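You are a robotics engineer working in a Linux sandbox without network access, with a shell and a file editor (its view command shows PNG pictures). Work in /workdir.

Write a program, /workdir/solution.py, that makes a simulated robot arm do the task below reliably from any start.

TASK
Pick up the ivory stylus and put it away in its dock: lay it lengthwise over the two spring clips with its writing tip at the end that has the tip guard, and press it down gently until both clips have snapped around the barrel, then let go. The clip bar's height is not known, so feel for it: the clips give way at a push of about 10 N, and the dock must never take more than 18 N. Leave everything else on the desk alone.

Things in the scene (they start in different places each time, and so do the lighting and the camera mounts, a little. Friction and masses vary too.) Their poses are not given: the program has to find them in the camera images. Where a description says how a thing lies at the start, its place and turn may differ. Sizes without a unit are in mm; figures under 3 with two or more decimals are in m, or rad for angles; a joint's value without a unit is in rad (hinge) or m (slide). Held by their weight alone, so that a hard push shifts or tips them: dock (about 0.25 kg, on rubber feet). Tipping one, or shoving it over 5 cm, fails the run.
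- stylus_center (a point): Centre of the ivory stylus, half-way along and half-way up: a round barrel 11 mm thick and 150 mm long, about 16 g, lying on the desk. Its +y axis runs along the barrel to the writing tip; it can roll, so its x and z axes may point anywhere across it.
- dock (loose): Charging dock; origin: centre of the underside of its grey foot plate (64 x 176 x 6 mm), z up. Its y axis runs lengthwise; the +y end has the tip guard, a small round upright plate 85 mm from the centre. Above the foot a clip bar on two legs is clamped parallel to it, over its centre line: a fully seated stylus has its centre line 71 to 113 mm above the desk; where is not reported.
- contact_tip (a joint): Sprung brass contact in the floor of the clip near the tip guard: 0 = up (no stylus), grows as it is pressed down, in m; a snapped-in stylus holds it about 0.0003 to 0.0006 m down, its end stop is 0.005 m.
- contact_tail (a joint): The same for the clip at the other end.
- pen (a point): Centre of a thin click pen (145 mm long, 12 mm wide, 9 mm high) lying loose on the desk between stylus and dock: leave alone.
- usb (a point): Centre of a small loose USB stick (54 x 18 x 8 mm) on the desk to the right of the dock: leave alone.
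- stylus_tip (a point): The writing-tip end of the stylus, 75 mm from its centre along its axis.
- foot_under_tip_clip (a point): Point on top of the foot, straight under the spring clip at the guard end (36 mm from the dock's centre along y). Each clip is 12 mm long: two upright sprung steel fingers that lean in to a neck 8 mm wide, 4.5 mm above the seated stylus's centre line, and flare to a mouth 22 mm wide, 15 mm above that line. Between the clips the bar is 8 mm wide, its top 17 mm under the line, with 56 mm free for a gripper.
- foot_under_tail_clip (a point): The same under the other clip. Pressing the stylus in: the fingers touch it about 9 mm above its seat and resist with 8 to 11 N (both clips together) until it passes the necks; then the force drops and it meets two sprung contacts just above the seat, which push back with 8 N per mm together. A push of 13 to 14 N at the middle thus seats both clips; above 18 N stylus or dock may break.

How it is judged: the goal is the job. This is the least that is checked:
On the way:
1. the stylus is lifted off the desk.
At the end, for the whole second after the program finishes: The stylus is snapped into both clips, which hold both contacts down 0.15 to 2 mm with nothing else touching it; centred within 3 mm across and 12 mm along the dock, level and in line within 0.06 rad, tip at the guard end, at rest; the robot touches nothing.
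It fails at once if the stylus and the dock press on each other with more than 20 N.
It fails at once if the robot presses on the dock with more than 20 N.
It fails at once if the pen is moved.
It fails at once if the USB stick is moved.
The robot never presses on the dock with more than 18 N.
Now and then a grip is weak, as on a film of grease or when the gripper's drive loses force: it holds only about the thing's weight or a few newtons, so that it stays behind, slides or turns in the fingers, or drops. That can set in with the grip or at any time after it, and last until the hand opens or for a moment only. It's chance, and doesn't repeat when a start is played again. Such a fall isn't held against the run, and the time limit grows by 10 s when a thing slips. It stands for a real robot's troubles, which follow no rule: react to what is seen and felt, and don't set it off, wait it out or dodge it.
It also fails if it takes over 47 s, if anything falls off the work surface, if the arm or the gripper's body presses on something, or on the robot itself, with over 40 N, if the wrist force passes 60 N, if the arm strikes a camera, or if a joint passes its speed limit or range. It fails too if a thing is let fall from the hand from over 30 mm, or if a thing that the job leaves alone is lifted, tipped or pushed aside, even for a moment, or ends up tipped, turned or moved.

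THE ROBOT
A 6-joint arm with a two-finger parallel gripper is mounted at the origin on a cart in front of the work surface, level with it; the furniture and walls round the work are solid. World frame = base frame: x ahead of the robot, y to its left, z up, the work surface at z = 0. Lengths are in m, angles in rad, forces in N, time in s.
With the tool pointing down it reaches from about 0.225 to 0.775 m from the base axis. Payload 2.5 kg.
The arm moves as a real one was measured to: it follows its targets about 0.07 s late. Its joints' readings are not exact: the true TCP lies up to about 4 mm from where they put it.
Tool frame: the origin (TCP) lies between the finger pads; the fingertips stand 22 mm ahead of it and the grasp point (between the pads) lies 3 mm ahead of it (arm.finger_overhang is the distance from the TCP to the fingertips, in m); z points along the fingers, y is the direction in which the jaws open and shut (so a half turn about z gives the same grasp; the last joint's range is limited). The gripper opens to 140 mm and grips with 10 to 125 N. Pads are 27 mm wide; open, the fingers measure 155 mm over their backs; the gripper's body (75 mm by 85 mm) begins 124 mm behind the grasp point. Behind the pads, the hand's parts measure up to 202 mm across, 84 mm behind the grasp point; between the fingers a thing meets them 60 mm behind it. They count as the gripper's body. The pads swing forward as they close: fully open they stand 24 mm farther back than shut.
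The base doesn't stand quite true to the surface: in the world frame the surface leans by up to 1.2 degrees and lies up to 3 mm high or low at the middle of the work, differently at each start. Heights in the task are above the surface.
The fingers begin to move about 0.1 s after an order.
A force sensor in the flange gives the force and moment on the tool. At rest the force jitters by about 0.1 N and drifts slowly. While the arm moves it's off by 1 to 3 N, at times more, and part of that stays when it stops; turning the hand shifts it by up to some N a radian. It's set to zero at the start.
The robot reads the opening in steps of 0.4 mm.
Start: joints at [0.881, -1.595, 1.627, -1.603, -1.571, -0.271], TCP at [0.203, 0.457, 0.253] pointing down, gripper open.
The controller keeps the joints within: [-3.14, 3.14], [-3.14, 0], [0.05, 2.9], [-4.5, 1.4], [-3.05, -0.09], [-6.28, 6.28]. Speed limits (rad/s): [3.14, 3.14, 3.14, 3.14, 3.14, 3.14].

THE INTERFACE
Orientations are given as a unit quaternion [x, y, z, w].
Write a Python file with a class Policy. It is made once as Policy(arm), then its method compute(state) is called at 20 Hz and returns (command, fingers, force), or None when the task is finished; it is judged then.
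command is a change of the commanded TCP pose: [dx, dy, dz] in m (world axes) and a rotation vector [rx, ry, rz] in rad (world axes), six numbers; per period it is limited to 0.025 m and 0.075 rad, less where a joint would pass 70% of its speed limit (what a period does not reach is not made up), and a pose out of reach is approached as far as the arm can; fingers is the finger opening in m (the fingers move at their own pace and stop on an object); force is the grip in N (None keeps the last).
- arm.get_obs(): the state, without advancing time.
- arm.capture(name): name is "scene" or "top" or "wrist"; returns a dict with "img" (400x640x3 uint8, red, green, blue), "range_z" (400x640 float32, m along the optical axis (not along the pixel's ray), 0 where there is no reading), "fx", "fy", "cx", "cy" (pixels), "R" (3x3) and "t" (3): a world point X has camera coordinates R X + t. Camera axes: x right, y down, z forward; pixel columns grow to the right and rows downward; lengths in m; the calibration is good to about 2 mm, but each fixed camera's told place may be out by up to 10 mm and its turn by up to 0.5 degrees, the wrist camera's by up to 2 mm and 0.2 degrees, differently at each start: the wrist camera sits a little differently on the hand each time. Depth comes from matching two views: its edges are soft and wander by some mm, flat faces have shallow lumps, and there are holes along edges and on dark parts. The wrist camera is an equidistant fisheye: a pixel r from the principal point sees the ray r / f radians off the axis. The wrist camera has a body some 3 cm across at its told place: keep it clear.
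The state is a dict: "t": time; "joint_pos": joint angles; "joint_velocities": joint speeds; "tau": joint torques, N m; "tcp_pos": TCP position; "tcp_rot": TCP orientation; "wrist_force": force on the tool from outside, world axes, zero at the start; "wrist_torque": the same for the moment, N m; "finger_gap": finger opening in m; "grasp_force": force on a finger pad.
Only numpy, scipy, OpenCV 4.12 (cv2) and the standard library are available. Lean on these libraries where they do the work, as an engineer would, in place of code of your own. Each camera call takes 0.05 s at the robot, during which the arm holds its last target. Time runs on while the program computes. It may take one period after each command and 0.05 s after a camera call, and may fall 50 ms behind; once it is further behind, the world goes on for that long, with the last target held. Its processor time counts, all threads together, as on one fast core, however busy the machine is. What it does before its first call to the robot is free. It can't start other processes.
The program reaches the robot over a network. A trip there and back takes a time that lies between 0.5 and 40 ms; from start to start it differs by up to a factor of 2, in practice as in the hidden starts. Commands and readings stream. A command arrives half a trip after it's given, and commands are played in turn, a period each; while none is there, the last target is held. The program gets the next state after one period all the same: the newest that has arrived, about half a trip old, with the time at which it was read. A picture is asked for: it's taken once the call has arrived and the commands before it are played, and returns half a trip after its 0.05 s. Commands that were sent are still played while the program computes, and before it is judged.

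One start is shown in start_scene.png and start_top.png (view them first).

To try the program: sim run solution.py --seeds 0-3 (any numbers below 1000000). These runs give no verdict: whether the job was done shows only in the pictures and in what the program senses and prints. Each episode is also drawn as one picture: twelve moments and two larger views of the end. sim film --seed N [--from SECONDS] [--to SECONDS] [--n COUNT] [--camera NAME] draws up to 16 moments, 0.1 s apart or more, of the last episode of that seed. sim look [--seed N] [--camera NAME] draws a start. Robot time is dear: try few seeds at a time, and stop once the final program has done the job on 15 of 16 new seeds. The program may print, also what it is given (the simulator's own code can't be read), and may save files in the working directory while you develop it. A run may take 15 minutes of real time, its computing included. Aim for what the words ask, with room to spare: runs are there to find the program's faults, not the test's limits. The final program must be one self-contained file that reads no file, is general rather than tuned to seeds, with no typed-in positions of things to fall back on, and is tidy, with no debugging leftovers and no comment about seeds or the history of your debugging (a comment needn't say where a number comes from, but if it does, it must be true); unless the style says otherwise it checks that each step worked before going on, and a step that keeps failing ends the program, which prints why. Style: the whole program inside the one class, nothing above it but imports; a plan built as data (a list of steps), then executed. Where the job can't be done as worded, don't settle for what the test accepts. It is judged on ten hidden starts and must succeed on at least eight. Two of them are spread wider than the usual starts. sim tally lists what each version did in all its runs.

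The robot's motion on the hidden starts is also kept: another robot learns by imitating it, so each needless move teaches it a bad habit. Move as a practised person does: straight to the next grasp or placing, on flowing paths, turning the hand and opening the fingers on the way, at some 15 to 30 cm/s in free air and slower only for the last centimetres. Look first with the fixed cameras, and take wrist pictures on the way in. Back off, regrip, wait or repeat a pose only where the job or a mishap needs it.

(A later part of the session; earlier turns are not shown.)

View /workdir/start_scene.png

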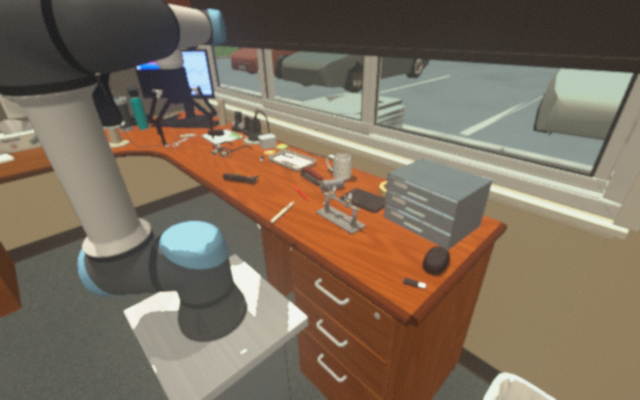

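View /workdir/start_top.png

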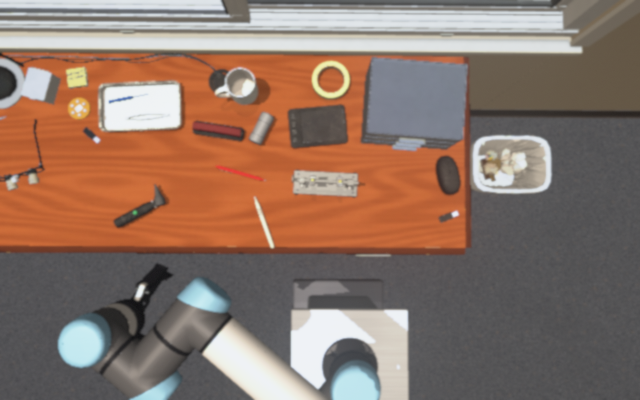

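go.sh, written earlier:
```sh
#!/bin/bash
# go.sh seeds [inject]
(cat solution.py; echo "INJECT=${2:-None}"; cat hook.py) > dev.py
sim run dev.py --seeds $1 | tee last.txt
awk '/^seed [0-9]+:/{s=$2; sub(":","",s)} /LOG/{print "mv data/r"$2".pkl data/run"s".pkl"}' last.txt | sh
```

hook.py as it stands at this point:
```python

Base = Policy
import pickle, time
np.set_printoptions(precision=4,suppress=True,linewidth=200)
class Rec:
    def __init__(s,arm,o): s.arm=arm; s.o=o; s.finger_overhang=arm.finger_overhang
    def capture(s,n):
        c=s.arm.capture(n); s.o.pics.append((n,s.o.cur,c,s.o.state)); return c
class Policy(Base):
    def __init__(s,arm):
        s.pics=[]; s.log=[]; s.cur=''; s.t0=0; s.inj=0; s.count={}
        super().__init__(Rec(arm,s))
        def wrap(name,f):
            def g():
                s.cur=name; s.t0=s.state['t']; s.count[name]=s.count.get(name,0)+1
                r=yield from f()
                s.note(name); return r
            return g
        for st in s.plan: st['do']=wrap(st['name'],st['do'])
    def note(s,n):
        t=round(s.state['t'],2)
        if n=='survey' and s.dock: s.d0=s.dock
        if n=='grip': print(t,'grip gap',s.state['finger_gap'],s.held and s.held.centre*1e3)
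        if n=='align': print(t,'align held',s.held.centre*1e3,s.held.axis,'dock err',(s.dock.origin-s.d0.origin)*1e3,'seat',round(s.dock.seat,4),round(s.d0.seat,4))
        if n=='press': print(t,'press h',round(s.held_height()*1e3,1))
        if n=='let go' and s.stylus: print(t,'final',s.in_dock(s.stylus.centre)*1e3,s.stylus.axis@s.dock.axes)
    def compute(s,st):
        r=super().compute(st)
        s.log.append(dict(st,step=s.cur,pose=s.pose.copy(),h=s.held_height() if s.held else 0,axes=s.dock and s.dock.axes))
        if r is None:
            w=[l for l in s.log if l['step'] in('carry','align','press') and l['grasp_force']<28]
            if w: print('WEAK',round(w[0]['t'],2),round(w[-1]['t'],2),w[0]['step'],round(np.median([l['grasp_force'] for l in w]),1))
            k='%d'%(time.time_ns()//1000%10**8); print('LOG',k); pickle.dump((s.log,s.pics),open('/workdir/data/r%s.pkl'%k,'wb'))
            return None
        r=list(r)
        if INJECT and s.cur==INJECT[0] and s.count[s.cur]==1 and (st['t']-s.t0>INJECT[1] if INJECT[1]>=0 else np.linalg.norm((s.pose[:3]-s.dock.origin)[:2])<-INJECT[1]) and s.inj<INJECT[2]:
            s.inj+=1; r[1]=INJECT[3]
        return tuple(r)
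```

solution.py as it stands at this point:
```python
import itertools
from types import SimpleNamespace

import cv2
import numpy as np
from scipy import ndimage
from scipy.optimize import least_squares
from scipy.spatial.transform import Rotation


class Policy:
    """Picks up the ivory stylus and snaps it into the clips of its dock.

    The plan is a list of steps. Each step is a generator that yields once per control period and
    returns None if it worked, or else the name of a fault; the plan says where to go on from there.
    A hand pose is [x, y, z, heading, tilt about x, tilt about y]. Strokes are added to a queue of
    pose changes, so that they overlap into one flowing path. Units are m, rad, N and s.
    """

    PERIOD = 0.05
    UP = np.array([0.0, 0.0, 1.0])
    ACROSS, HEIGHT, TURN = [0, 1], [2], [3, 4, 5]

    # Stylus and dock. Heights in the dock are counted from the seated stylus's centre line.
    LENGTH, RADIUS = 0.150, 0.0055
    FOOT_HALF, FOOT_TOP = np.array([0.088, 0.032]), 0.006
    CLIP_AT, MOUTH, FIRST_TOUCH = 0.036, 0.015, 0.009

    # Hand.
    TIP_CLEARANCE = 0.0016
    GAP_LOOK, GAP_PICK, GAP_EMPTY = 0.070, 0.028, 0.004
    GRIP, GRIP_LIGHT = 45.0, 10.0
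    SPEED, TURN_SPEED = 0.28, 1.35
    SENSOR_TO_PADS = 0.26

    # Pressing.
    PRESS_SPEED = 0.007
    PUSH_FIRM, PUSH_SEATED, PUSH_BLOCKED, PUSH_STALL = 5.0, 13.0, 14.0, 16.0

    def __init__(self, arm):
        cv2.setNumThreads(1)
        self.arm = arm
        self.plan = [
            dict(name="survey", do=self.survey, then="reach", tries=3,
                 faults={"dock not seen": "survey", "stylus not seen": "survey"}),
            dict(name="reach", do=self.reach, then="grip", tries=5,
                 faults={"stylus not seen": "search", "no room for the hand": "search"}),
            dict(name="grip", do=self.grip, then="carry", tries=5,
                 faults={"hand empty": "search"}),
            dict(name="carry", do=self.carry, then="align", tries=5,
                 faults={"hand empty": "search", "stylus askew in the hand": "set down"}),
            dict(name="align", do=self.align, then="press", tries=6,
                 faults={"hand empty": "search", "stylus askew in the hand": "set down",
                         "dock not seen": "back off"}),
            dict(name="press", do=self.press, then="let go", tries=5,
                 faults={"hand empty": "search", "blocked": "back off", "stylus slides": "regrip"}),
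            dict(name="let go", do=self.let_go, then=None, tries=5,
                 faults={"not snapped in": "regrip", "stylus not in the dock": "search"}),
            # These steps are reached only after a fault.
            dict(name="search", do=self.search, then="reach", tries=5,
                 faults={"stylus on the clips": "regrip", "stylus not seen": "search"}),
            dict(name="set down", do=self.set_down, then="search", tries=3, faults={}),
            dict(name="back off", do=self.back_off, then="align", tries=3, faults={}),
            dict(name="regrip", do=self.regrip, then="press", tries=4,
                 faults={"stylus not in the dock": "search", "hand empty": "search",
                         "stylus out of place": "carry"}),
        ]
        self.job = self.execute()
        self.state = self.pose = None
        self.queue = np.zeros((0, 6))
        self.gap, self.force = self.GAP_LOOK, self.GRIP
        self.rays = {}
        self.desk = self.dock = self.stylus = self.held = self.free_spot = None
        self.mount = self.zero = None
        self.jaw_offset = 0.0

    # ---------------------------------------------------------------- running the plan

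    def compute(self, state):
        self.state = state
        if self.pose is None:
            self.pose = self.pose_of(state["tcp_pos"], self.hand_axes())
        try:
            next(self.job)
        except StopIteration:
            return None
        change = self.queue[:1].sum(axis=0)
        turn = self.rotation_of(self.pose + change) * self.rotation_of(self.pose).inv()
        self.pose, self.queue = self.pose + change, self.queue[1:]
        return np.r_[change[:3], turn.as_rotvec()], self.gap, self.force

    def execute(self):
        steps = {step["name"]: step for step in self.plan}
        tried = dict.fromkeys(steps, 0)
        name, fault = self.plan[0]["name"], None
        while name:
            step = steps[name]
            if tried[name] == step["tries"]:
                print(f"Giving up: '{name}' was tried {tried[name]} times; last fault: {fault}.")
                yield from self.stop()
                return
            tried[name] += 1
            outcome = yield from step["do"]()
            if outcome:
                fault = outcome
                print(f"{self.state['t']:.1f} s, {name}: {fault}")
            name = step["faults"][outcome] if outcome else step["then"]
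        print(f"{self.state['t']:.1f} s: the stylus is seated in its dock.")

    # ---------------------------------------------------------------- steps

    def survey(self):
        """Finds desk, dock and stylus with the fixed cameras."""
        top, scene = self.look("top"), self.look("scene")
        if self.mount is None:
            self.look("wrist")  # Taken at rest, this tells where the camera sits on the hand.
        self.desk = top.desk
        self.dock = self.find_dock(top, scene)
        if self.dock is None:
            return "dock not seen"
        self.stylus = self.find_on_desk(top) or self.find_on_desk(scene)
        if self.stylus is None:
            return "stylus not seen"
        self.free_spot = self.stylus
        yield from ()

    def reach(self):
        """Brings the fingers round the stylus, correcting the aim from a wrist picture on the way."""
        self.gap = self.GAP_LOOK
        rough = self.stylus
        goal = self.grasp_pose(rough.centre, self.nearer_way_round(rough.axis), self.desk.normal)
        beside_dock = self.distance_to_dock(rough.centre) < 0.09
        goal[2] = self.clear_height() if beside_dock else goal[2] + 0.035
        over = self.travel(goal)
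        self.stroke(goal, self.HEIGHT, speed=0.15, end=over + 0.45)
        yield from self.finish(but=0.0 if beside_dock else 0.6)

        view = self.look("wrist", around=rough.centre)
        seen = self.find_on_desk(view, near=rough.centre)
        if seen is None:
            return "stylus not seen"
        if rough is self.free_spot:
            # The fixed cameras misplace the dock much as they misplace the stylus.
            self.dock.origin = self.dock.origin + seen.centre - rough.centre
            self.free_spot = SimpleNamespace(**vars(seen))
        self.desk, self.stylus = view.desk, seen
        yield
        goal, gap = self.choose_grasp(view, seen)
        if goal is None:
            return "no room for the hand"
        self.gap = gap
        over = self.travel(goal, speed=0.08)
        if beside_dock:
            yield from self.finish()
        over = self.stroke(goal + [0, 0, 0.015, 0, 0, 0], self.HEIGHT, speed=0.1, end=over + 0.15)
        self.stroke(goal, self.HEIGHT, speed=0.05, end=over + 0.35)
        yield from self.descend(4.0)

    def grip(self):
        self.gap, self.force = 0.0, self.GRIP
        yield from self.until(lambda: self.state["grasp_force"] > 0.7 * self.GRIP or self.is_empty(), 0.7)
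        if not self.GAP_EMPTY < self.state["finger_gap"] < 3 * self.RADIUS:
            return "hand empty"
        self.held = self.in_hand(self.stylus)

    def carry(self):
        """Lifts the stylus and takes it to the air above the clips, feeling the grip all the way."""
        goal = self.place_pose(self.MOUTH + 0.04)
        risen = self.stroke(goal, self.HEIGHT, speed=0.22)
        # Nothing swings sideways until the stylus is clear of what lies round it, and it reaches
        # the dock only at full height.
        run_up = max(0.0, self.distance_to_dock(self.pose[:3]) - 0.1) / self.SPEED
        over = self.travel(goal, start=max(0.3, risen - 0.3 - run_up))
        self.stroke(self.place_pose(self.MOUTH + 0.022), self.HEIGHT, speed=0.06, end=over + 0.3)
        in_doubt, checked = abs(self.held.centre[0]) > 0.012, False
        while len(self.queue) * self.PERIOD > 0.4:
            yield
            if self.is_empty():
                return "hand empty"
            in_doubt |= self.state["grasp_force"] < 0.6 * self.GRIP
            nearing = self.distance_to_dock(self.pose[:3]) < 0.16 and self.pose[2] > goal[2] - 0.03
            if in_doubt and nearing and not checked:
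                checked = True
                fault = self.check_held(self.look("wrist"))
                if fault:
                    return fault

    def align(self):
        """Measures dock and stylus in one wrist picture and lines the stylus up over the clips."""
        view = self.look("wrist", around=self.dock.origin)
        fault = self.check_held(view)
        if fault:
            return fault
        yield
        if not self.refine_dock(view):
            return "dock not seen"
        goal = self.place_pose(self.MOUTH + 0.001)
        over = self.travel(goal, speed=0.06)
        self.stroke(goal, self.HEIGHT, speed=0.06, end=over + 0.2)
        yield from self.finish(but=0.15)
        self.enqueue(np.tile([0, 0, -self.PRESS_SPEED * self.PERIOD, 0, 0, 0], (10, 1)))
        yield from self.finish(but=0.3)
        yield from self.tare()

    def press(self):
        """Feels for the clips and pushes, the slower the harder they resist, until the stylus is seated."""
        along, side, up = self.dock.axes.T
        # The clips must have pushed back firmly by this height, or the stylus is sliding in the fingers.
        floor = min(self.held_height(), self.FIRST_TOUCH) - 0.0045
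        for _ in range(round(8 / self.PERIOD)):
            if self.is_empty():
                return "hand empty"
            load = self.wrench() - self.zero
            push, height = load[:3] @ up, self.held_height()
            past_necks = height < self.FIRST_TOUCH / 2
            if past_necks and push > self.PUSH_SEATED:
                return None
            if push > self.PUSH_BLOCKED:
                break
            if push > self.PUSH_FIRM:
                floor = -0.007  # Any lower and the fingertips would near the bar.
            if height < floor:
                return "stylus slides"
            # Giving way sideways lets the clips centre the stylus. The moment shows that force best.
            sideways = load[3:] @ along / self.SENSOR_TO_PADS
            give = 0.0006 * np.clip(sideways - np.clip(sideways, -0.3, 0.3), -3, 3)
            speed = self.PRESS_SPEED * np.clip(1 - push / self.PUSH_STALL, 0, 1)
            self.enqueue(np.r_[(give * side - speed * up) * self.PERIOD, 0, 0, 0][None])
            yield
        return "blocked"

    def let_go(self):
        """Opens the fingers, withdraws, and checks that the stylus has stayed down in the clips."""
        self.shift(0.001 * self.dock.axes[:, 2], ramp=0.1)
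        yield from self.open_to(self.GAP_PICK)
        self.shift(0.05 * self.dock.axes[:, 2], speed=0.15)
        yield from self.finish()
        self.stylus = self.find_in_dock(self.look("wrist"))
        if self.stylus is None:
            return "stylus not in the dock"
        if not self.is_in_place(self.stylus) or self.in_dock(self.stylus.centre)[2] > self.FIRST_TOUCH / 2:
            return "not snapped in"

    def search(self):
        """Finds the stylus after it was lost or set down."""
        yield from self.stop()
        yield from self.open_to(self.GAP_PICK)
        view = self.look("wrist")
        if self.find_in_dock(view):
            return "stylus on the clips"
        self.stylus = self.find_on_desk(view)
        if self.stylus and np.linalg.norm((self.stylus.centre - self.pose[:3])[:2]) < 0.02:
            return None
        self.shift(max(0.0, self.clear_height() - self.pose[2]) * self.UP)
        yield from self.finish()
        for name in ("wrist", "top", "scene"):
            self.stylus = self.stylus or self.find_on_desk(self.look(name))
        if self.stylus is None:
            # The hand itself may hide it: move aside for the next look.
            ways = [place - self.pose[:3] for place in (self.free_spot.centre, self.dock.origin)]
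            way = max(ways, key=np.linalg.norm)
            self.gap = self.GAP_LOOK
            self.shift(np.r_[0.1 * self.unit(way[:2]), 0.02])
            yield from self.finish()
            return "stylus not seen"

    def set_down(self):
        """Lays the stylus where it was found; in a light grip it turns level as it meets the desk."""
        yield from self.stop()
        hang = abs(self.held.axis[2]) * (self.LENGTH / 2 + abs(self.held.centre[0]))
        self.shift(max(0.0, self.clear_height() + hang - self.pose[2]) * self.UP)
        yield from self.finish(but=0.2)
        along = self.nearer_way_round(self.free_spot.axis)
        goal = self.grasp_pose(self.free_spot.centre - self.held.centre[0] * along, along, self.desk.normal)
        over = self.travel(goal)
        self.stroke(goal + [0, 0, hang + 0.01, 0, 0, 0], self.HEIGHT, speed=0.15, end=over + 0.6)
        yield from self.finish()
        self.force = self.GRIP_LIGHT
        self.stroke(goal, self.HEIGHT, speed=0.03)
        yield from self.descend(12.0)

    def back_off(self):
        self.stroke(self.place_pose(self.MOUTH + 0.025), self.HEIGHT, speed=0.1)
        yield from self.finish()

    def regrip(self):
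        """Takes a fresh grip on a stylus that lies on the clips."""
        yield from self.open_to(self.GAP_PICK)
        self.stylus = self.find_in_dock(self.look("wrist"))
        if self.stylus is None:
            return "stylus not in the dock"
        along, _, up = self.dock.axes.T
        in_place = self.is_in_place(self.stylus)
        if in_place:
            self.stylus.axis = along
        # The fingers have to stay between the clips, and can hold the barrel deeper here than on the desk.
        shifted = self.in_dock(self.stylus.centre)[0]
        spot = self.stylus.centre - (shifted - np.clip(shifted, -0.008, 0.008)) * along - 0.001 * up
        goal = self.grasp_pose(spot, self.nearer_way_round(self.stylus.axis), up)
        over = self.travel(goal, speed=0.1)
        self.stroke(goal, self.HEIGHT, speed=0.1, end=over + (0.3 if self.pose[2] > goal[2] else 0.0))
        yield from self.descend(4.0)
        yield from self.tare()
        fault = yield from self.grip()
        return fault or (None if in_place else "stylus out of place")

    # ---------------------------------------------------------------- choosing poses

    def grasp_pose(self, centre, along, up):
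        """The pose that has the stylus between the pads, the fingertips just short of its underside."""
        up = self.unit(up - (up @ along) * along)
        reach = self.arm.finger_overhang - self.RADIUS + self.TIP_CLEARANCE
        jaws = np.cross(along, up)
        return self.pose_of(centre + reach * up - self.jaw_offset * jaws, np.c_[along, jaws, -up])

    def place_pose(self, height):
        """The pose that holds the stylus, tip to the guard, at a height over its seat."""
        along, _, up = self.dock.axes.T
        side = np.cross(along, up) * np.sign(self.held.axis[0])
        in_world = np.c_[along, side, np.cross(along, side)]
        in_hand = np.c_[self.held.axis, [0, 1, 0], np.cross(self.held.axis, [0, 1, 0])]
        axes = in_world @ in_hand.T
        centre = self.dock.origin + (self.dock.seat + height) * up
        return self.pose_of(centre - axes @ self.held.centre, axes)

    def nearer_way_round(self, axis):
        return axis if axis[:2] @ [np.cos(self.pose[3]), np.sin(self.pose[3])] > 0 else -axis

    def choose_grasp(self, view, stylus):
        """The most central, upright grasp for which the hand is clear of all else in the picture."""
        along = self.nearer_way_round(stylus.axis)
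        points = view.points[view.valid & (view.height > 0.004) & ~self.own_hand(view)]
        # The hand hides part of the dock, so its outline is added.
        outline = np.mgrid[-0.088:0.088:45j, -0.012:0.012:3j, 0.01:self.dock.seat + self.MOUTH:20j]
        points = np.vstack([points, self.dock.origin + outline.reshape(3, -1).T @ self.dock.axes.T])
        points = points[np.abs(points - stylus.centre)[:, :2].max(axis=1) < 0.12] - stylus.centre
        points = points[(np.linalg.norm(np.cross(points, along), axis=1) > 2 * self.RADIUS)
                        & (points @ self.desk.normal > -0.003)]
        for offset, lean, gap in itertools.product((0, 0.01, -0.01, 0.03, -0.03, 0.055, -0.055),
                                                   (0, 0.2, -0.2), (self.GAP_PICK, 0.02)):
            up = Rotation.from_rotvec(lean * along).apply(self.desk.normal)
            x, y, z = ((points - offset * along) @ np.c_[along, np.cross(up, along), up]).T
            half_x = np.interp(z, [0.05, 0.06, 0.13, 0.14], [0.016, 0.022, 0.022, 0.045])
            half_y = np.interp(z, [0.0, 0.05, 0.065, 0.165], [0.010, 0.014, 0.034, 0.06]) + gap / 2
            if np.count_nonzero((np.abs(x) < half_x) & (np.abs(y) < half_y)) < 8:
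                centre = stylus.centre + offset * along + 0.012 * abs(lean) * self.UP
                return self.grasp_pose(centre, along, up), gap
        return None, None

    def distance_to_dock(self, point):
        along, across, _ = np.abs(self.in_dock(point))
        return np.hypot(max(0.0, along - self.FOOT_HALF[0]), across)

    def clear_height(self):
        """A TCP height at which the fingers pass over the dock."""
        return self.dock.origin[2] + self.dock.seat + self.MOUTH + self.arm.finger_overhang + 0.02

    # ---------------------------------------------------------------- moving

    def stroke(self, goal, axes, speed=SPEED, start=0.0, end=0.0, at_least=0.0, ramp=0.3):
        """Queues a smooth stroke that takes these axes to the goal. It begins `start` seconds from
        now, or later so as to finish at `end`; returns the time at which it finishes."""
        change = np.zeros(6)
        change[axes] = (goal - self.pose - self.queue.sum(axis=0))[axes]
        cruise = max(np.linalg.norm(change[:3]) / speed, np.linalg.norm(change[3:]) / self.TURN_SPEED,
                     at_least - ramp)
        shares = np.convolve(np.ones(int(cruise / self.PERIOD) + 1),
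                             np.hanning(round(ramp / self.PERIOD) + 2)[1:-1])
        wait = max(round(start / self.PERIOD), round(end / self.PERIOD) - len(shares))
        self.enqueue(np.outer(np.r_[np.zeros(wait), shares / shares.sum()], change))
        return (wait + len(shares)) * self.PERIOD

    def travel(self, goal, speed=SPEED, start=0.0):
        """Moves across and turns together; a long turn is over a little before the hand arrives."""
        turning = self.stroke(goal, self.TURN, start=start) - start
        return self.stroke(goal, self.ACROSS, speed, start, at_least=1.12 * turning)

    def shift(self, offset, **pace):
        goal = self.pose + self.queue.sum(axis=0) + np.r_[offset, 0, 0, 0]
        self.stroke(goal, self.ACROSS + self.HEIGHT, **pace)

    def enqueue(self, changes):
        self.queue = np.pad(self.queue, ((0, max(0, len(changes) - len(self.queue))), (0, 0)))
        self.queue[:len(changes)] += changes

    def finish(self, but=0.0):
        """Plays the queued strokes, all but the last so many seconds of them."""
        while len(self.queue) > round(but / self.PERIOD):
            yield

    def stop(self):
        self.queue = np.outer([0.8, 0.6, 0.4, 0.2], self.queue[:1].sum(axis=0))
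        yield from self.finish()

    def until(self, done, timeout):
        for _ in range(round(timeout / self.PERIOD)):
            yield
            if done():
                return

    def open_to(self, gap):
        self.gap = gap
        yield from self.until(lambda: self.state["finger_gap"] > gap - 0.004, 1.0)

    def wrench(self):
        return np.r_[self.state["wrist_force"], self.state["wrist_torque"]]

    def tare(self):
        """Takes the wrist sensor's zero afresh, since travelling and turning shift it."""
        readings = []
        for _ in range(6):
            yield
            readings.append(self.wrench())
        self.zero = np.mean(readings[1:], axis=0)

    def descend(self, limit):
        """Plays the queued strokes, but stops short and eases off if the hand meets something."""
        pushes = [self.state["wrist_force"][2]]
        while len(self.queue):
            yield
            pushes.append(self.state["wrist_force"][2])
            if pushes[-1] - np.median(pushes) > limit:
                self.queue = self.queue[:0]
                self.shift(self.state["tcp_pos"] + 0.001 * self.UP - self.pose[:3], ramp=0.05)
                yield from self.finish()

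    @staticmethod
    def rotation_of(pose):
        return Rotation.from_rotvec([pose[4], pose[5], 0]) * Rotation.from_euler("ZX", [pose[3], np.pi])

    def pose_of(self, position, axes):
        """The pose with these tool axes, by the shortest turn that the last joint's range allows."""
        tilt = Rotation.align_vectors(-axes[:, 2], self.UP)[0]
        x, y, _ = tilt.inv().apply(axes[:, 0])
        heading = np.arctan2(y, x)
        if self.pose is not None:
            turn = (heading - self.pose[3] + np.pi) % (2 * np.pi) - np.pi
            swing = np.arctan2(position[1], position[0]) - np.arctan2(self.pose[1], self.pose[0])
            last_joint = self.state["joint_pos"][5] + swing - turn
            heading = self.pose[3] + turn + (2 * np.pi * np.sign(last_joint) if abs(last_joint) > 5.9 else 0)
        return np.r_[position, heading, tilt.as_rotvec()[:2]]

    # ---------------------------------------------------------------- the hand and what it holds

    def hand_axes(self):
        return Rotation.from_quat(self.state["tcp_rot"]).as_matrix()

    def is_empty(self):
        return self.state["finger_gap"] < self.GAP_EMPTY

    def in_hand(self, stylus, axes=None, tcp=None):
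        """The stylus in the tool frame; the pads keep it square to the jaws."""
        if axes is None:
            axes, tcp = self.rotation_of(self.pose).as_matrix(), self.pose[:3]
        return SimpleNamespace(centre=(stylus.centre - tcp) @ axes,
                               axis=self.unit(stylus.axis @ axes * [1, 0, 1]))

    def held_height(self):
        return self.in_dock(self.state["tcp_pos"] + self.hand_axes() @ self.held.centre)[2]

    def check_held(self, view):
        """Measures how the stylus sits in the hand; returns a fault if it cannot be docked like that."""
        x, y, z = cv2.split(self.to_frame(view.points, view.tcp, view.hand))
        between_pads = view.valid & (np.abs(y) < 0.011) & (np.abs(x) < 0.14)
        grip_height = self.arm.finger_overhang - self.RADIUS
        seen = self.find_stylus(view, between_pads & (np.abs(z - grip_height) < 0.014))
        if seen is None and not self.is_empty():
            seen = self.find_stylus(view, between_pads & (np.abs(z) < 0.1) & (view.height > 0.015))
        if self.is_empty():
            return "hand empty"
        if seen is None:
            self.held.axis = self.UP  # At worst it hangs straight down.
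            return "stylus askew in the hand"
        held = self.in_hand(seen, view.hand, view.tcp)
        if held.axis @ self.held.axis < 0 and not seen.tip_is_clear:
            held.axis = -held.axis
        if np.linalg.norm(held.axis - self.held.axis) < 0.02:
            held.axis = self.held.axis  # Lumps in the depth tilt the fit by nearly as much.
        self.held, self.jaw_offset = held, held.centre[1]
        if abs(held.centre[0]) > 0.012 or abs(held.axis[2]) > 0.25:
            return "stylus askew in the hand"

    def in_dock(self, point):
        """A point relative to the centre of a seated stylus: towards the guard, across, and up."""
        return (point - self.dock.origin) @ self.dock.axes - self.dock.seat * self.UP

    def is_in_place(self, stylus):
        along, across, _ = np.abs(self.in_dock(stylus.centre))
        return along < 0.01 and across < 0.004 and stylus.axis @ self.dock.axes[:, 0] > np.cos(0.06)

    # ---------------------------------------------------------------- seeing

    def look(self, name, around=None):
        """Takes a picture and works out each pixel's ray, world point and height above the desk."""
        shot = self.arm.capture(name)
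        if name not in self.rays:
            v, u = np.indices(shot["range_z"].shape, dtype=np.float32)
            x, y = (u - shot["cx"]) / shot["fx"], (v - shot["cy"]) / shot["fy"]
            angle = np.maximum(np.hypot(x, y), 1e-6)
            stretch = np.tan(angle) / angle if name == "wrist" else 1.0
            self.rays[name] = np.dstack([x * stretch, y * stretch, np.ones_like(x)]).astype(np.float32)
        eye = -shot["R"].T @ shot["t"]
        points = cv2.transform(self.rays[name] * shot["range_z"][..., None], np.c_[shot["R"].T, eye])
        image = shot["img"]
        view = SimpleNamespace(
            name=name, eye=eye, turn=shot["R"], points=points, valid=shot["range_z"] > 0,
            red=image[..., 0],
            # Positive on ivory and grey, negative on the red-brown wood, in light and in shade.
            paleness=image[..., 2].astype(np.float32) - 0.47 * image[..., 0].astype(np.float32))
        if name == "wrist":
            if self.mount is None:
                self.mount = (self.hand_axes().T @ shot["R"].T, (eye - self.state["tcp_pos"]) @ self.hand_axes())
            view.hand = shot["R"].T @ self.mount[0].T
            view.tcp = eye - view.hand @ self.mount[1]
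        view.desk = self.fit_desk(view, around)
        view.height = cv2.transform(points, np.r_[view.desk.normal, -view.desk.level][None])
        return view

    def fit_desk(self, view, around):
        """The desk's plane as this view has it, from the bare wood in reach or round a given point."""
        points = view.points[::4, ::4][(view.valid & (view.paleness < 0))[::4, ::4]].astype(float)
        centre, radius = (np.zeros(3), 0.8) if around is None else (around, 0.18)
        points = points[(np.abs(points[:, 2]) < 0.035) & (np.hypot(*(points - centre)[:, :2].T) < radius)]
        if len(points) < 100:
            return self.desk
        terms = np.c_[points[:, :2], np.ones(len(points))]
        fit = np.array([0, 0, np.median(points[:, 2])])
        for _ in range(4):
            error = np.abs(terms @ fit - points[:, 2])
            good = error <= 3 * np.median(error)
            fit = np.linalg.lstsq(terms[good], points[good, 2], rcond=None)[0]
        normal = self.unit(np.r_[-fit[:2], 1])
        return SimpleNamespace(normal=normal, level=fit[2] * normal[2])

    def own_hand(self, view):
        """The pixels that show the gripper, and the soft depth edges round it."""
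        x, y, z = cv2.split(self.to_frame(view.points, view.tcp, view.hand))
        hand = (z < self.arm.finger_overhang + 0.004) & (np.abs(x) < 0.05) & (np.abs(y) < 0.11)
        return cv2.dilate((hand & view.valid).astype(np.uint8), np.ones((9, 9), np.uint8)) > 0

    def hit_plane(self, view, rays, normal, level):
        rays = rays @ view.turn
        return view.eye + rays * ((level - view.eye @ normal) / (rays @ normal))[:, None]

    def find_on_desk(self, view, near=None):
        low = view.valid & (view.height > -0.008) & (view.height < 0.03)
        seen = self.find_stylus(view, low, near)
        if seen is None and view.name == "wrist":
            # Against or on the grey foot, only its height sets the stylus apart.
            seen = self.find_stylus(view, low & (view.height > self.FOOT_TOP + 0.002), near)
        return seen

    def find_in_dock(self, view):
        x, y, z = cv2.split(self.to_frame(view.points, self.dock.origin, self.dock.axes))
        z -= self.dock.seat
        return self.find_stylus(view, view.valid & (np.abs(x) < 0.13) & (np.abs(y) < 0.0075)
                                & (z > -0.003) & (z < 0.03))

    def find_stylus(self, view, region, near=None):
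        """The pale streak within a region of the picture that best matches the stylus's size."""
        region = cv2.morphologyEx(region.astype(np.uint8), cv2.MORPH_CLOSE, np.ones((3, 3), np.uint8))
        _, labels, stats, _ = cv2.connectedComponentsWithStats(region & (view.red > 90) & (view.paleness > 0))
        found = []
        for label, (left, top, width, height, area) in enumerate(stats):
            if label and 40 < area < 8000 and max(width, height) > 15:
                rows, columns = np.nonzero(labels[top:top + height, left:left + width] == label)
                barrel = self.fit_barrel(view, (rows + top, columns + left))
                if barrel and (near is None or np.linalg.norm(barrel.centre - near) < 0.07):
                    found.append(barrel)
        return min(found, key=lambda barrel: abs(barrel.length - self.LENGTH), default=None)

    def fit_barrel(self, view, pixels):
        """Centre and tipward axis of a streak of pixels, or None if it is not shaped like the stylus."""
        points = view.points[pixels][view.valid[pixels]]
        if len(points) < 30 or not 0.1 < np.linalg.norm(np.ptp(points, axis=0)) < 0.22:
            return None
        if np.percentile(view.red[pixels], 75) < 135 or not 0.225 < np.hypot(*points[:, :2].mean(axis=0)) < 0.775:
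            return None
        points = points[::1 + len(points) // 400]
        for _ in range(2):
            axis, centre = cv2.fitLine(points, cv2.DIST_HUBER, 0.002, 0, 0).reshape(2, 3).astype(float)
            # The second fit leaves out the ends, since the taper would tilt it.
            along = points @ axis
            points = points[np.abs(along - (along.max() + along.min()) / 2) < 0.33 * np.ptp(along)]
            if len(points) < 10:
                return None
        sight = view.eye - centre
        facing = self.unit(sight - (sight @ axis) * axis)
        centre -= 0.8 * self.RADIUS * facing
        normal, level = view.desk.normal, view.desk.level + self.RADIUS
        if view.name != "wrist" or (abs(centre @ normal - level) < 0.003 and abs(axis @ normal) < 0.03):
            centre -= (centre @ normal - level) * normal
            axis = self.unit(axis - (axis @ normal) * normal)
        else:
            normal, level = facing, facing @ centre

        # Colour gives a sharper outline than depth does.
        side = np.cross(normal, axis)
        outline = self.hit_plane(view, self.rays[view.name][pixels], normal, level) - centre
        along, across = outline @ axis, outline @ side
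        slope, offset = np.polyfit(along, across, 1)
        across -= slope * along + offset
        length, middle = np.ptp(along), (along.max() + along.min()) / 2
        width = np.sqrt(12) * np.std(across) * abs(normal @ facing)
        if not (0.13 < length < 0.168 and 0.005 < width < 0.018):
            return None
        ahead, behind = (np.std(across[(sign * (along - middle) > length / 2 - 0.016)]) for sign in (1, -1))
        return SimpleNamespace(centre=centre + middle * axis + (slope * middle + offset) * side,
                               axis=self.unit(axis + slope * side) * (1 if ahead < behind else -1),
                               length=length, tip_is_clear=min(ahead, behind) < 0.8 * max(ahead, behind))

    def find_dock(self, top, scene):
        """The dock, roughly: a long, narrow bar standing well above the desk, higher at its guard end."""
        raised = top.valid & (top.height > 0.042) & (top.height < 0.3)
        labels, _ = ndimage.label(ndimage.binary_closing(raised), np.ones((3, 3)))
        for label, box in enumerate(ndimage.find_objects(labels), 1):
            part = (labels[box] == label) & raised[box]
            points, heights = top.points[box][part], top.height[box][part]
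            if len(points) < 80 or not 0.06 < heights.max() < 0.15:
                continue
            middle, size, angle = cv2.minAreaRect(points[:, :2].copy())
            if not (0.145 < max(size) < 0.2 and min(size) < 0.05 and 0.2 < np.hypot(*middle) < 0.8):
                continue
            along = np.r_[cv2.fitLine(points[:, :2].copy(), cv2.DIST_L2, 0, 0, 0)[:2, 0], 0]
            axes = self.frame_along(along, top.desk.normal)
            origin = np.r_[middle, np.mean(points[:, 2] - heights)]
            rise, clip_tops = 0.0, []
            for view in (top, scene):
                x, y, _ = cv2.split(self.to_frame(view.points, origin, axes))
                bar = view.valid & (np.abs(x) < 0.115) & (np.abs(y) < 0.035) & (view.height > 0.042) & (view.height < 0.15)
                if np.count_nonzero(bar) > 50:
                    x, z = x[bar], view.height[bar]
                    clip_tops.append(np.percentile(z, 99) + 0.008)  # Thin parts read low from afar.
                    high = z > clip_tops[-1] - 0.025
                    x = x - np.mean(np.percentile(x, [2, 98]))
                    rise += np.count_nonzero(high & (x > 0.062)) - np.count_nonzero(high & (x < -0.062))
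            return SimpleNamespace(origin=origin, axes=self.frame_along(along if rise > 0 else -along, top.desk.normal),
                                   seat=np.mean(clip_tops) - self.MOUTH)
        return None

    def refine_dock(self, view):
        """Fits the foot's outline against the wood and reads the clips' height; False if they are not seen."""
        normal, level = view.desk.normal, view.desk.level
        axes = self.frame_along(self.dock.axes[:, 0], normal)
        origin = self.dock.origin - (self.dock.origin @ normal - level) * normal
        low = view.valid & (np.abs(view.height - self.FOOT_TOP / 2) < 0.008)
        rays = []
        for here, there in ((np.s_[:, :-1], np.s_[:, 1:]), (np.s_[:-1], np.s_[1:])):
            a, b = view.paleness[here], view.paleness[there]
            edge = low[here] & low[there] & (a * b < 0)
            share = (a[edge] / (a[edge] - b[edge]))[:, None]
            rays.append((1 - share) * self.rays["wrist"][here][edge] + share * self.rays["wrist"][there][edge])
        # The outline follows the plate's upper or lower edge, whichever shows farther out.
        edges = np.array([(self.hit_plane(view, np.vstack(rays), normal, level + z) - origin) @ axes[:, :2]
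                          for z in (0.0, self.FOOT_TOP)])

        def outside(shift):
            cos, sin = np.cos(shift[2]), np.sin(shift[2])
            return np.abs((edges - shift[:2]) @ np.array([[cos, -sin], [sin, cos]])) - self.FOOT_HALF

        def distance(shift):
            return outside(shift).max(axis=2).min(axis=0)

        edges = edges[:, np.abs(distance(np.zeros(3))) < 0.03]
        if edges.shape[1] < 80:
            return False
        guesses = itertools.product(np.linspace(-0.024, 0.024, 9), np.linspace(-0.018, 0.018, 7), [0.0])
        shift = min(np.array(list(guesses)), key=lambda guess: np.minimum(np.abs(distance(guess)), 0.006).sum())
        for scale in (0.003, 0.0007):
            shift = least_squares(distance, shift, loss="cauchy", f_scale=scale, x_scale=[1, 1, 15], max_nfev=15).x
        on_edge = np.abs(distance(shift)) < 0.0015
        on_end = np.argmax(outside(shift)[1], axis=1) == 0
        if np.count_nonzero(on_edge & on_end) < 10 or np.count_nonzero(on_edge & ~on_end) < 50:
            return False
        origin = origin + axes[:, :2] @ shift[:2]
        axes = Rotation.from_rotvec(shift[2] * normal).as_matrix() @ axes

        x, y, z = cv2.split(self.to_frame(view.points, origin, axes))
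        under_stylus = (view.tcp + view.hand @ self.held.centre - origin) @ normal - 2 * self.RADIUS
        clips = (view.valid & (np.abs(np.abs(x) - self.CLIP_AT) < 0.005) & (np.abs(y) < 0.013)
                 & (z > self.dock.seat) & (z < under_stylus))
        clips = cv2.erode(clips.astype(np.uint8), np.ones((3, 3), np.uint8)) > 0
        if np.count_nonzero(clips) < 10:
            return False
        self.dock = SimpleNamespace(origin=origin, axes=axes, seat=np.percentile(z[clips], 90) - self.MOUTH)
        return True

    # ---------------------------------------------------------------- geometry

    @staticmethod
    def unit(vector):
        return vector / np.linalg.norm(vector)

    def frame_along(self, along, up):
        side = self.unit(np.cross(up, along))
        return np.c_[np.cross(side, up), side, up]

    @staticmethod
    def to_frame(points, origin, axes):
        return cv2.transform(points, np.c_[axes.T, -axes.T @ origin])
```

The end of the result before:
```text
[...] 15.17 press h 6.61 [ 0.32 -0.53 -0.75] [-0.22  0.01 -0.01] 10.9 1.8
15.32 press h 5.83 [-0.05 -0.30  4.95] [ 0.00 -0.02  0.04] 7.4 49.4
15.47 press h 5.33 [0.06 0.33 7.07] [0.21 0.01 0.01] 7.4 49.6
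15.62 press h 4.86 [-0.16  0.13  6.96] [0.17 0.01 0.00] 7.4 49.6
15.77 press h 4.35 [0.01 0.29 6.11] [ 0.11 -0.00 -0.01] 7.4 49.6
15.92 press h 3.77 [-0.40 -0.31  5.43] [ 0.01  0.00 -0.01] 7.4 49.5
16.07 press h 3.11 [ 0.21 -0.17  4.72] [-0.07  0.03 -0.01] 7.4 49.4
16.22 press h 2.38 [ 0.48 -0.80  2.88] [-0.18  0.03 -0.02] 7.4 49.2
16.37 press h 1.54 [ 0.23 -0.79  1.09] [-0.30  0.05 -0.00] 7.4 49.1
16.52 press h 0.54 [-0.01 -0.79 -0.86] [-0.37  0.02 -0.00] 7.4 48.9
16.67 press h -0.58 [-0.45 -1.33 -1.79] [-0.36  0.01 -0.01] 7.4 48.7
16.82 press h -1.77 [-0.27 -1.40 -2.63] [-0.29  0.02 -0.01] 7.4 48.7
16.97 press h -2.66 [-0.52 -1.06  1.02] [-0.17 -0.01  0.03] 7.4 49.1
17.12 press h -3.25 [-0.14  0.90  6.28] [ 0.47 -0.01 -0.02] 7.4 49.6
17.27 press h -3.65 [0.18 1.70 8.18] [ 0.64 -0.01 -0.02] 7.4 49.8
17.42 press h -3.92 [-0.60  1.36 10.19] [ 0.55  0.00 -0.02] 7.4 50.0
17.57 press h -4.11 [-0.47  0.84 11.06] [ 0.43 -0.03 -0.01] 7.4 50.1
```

```bash
cd /workdir; python3 - <<'E'
s=open('solution.py').read()
def rep(a,b,n=1):
    global s
    assert s.count(a)==n,(a,s.count(a)); s=s.replace(a,b)
def between(a,b,new):
    global s
    i=s.index(a); j=s.index(b,i); s=s[:i]+new+s[j:]
rep("""    GAP_LOOK, GAP_PICK, GAP_EMPTY = 0.070, 0.028, 0.004
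    GRIP, GRIP_LIGHT = 45.0, 10.0
""","""    GAP_LOOK, GAP_PICK, GAP_LOOSE, GAP_EMPTY = 0.085, 0.028, 0.010, 0.004
    GRIP = 45.0
""")
rep("self.gap, self.force = self.GAP_LOOK, self.GRIP","self.gap = self.GAP_LOOK")
rep("self.gap, self.force = 0.0, self.GRIP","self.gap = 0.0")
rep("self.gap, self.force\n","self.gap, self.GRIP\n")
rep("self.mount = self.zero = None","self.tall = self.mount = self.zero = None")
between("    def survey(self):","    def reach(",'''    def survey(self):
        """Finds desk, dock and stylus with the fixed cameras."""
        top, scene = self.look("top"), self.look("scene")
        self.look("wrist")  # Taken at rest, this tells where the camera sits on the hand.
        yield
        self.desk = top.desk
        self.tall = top.points[top.valid & (top.height > 0.14) & (top.height < 0.21)][:, :2]
        self.dock = self.find_dock(top, scene)
        if self.dock is None:
            return "dock not seen"
        self.stylus = self.free_spot = self.find_on_desk(top) or self.find_on_desk(scene)
        if self.stylus is None:
            return "stylus not seen"

''')
rep('''        yield from self.open_to(self.GAP_PICK)
        view = self.look("wrist")
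        if self.find_in_dock(view):
            return "stylus on the clips"
        self.stylus = self.find_on_desk(view)
        if self.stylus and np.linalg.norm((self.stylus.centre - self.pose[:3])[:2]) < 0.02:
            return None
        self.shift(max(0.0, self.clear_height() - self.pose[2]) * self.UP)
        yield from self.finish()
''','''        yield from self.open_to(self.GAP_PICK)
        self.rise_to(self.free_spot.centre[2] + 0.05)
        yield from self.finish()
        view = self.look("wrist")
        if self.find_in_dock(view):
            return "stylus on the clips"
        self.stylus = self.find_on_desk(view)
        right_below = self.stylus and np.linalg.norm((self.stylus.centre - self.pose[:3])[:2]) < 0.06
        if right_below and self.distance_to_dock(self.pose[:3]) > 0.15:
            return None
        self.rise_to(self.clear_height())
        yield from self.finish()
''')
between("    def set_down(self):","    def back_off(",'''    def set_down(self):
        """Lays the stylus where it was found; in a loose grip it turns level as it meets the desk."""
        yield from self.stop()
        offset, _, depth = self.held.centre
        hang = abs(self.held.axis[2]) * (self.LENGTH / 2 + abs(offset))
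        yield from self.until(self.is_empty, 0.3)
        if self.is_empty():
            return "hand empty"
        self.rise_to(self.clear_height() + hang)
        yield from self.finish(but=0.2)
        along = self.nearer_way_round(self.free_spot.axis)
        goal = self.grasp_pose(self.free_spot.centre - offset * along, along, self.desk.normal)
        goal[2] = max(goal[2], self.free_spot.centre[2] + depth) + 0.002
        over = self.travel(goal)
        self.stroke(goal + [0, 0, hang + 0.01, 0, 0, 0], self.HEIGHT, speed=0.15, end=over + 0.6)
        yield from self.finish(but=0.2)
        self.gap = self.GAP_LOOSE
        self.stroke(goal, self.HEIGHT, speed=0.03)
        yield from self.descend(10.0)

''')
rep('''then="search", tries=3, faults={}),
            dict(name="back''','''then="search", tries=3,
                 faults={"hand empty": "search"}),
            dict(name="back''')
rep('''    def enqueue(self''','''    def rise_to(self, height):
        if self.pose[2] < height:
            self.shift((height - self.pose[2]) * self.UP)

    def enqueue(self''')
rep('''        floor = min(self.held_height(), self.FIRST_TOUCH) - 0.0045
''','''        start = self.held_height()
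        floor = self.FIRST_TOUCH / 2 if start > self.FIRST_TOUCH - 0.001 else min(start, 0.0) - 0.003
''')
rep('''        outline = np.mgrid[-0.088:0.088:45j, -0.012:0.012:3j, 0.01:self.dock.seat + self.MOUTH:20j]
        points = np.vstack([points, self.dock.origin + outline.reshape(3, -1).T @ self.dock.axes.T])
''','''        x, y, z = np.mgrid[-0.088:0.088:45j, -0.012:0.012:3j, 0.01:self.dock.seat + self.MOUTH:20j]
        solid = (z < self.dock.seat - 0.01) | (np.abs(np.abs(x) - self.CLIP_AT) < 0.008) | (x > 0.08)
        points = np.vstack([points, self.dock.origin + np.c_[x[solid], y[solid], z[solid]] @ self.dock.axes.T])
''')
rep("[0.0, 0.05, 0.065, 0.165], [0.010, 0.014, 0.034, 0.06]","[0.0, 0.05, 0.075, 0.165], [0.010, 0.014, 0.034, 0.058]")
rep("(0, 0.01, -0.01, 0.03, -0.03, 0.055, -0.055)","(0, 0.01, -0.01, 0.03, -0.03, 0.045, -0.045, 0.06, -0.06)")
rep("self.held.axis) < 0.02:","self.held.axis) < 0.025:")
rep('''        held = self.in_hand(seen, view.hand, view.tcp)
''','''        held = self.in_hand(seen, view.hand, view.tcp)
        if held.centre[2] > self.arm.finger_overhang + self.RADIUS and abs(held.axis[2]) < 0.25:
            return "hand empty"
''')
rep('''        seen = self.find_stylus(view, low, near)
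        if seen is None and view.name == "wrist":
            # Against or on the grey foot, only its height sets the stylus apart.
            seen = self.find_stylus(view, low & (view.height > self.FOOT_TOP + 0.002), near)
        return seen
''','''        seen = self.find_stylus(view, low, near)
        if seen is None and view.name == "wrist":
            # Against or on the grey foot, only its height sets the stylus apart.
            seen = self.find_stylus(view, low & (view.height > self.FOOT_TOP + 0.002), near)
            if seen and self.distance_to_dock(seen.centre) > 0.11:
                return None
        # The hand cannot go down right beside something tall.
        if seen and np.count_nonzero(np.linalg.norm(self.tall - seen.centre[:2], axis=1) < 0.08) > 20:
            return None
        return seen
''')
open('solution.py','w').write(s)
h=open('hook.py').read()
h=h.replace("        if n=='survey'","        if n=='search': print(t,'found',s.stylus and (s.stylus.centre,s.in_dock(s.stylus.centre),s.stylus.length))\n        if n=='survey'")
open('hook.py','w').write(h)
E
./go.sh 16-19 '("carry",-0.08,4,0.016)'; ./go.sh 14 '("carry",-0.15,4,0.016)'
```

```text
seed 16: ran (21.24 s)
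  peaks (forces smoothed over 0.04 s; joint_speed as a share of its limit): {'wrist_N': 13.34, 'joint_speed': 0.6}
  printed:
    2.97 grip gap 0.007391 [-0.   0.  18.1]
    5.1 align held [ 0.3101  0.1616 20.9324] [ 1. -0.  0.] dock err [0. 0. 0.] seat 0.0981 0.0981
    5.1 s, align: hand empty
    5.64 found (array([0.5489, 0.3084, 0.0055]), array([ 0.4355, -0.0639, -0.0926]), np.float64(0.15005331805607525))
    5.6 s, search: stylus on the clips
    7.1 s, regrip: stylus out of place
    7.4 s, carry: stylus askew in the hand
    11.44 found (array([0.5514, 0.3156, 0.0053]), array([ 0.4428, -0.0659, -0.0927]), np.float64(0.1501956679438131))
    12.96 grip gap 0.007391 [ 0.      0.1381 18.1   ]
    16.19 align held [ 0.8941  0.3457 16.9929] [1. 0. 0.] dock err [-3.8989  1.4338 -2.1698] seat 0.0963 0.0981
    18.99 press h 0.7
    19.84 final [-0.3701  0.0316  1.8254] [1.     0.0013 0.0037]
    19.8 s: the stylus is seated in its dock.
    WEAK 4.82 5.05 carry 0.0
    LOG 78773904
seed 17: ran (41.98 s)
  peaks (forces smoothed over 0.04 s; joint_speed as a share of its limit): {'wrist_N': 14.64, 'joint_speed': 0.58}
  printed:
    2.64 grip gap 0.007391 [-0.  -0.  18.1]
    4.22 align held [-1.6086  0.4063 16.5801] [0. 0. 1.] dock err [0. 0. 0.] seat 0.079 0.079
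    4.2 s, align: stylus askew in the hand
    4.5 s, set down: hand empty
    4.99 found (array([0.3998, 0.1006, 0.0051]), array([ 0.0521,  0.0902, -0.0721]), np.float64(0.1510527833895784))
    6.8 grip gap 0.012837000000000001 [10.      0.4063 18.1   ]
    9.03 align held [10.7259  2.3694 14.6911] [ 0.9992  0.     -0.0408] dock err [-0.9134 -3.0791  1.2366] seat 0.0806 0.079
    12.03 press h 2.9
    12.88 final [0.86   0.0468 5.7049] [0.992  0.0068 0.126 ]
    12.9 s, let go: not snapped in
    14.4 s, regrip: stylus out of place
    16.06 align held [-0.5798  0.5816 16.4242] [1. 0. 0.] dock err [-2.7143 -2.6498  1.2778] seat 0.0811 0.079
    19.76 press h 4.5
    20.61 final [0.1867 0.2414 5.313 ] [0.9918 0.014  0.1273]
    20.6 s, let go: not snapped in
    22.1 s, regrip: stylus out of place
    23.79 align held [-0.4364  0.5614 16.2912] [ 1. -0. -0.] dock err [-3.1524 -2.592   1.2188] seat 0.0806 0.079
    27.74 press h 5.7
    27.7 s, press: blocked
    29.52 align held [-0.415   0.5443 16.3474] [ 1. -0. -0.] dock err [-3.1701 -2.6464  1.2764] seat 0.0814 0.079
    32.58 press h 5.8
    32.6 s, press: blocked
    34.35 align held [-0.3023  0.6102 16.5524] [ 1. -0. -0.] dock err [-3.1769 -2.6542  1.2826] seat 0.0813 0.079
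    37.55 press h 4.0
    38.4 final [0.5763 0.1369 4.9853] [0.9924 0.0103 0.1224]
    38.4 s, let go: not snapped in
    39.9 s, regrip: stylus out of place
    Giving up: 'align' was tried 6 times; last fault: stylus out of place.
    WEAK 2.84 4.17 carry 4.7
    LOG 8796626
seed 18: ran (16.71 s)
  peaks (forces smoothed over 0.04 s; joint_speed as a share of its limit): {'wrist_N': 13.02, 'joint_speed': 0.43}
  printed:
    2.59 grip gap 0.007391 [ 0.  -0.  18.1]
    4.9 s, carry: hand empty
    5.37 found (array([0.3887, 0.0632, 0.0069]), array([ 0.0398,  0.056 , -0.0994]), np.float64(0.15255399563777883))
    9.34 grip gap 0.007002 [ 0.024   1.5565 20.4488]
    11.62 align held [ 1.6769  1.0353 19.861 ] [-1. -0.  0.] dock err [-0.7756  5.2617  1.9865] seat 0.1119 0.1084
    14.47 press h 0.3
    15.32 final [0.6906 0.2979 1.4077] [ 1.      0.0001 -0.0042]
    15.3 s: the stylus is seated in its dock.
    WEAK 2.79 4.87 carry 13.5
    LOG 74405646
seed 19: ran (14.76 s)
  peaks (forces smoothed over 0.04 s; joint_speed as a share of its limit): {'wrist_N': 13.59, 'joint_speed': 0.57}
  printed:
    2.83 grip gap 0.007391 [-0.   0.  18.1]
    4.57 align held [ 0.5181 -0.3704 20.7034] [0. 0. 1.] dock err [0. 0. 0.] seat 0.0821 0.0821
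    4.6 s, align: stylus askew in the hand
    4.9 s, set down: hand empty
    5.34 found (array([0.411 , 0.1249, 0.0036]), array([ 0.0864,  0.0972, -0.0742]), np.float64(0.14987792365584995))
    7.55 grip gap 0.007391 [ 0.     -0.3704 18.1   ]
    9.88 align held [-1.9866 -0.4915 16.8649] [ 1. -0.  0.] dock err [-6.919  -2.3231  1.2861] seat 0.0832 0.0821
    12.53 press h 1.3
    13.38 final [-1.2493  0.8691  2.3779] [1.     0.006  0.0051]
    13.4 s: the stylus is seated in its dock.
    WEAK 4.28 4.52 carry 0.0
    LOG 73268207
seed 16 drawn, picture: /workdir/pics/film_35_16.png
seed 17 drawn, picture: /workdir/pics/film_35_17.png
seed 18 drawn, picture: /workdir/pics/film_35_18.png
seed 19 drawn, picture: /workdir/pics/film_35_19.png
4 run
seed 14: ran (22.89 s)
  peaks (forces smoothed over 0.04 s; joint_speed as a share of its limit): {'wrist_N': 12.7, 'joint_speed': 0.55}
  printed:
    2.67 grip gap 0.007391 [ 0.  -0.  18.1]
    5.1 s, carry: hand empty
    5.54 found (array([0.4583, 0.1255, 0.0021]), array([ 0.1033, -0.0235, -0.0916]), np.float64(0.14840812160108796))
    9.53 grip gap 0.007391 [-30.0168   0.613   20.4507]
    10.2 s, carry: stylus askew in the hand
    13.75 found (array([0.4699, 0.39  , 0.0004]), array([ 0.3566, -0.1005, -0.0913]), np.float64(0.1513593871812301))
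    15.29 grip gap 0.007391 [ 0.      1.0596 18.1   ]
    18.22 align held [ 1.5011  1.0923 16.8308] [-1. -0. -0.] dock err [-5.6534  4.0744 -0.0298] seat 0.0974 0.0974
    20.72 press h 1.4
    21.52 final [-0.4772 -0.2248  2.2834] [ 1.     -0.0049  0.0022]
    21.5 s: the stylus is seated in its dock.
    WEAK 4.78 5.04 carry 0.0
    LOG 44348089
seed 14 drawn, picture: /workdir/pics/film_36_14.png
1 run
```

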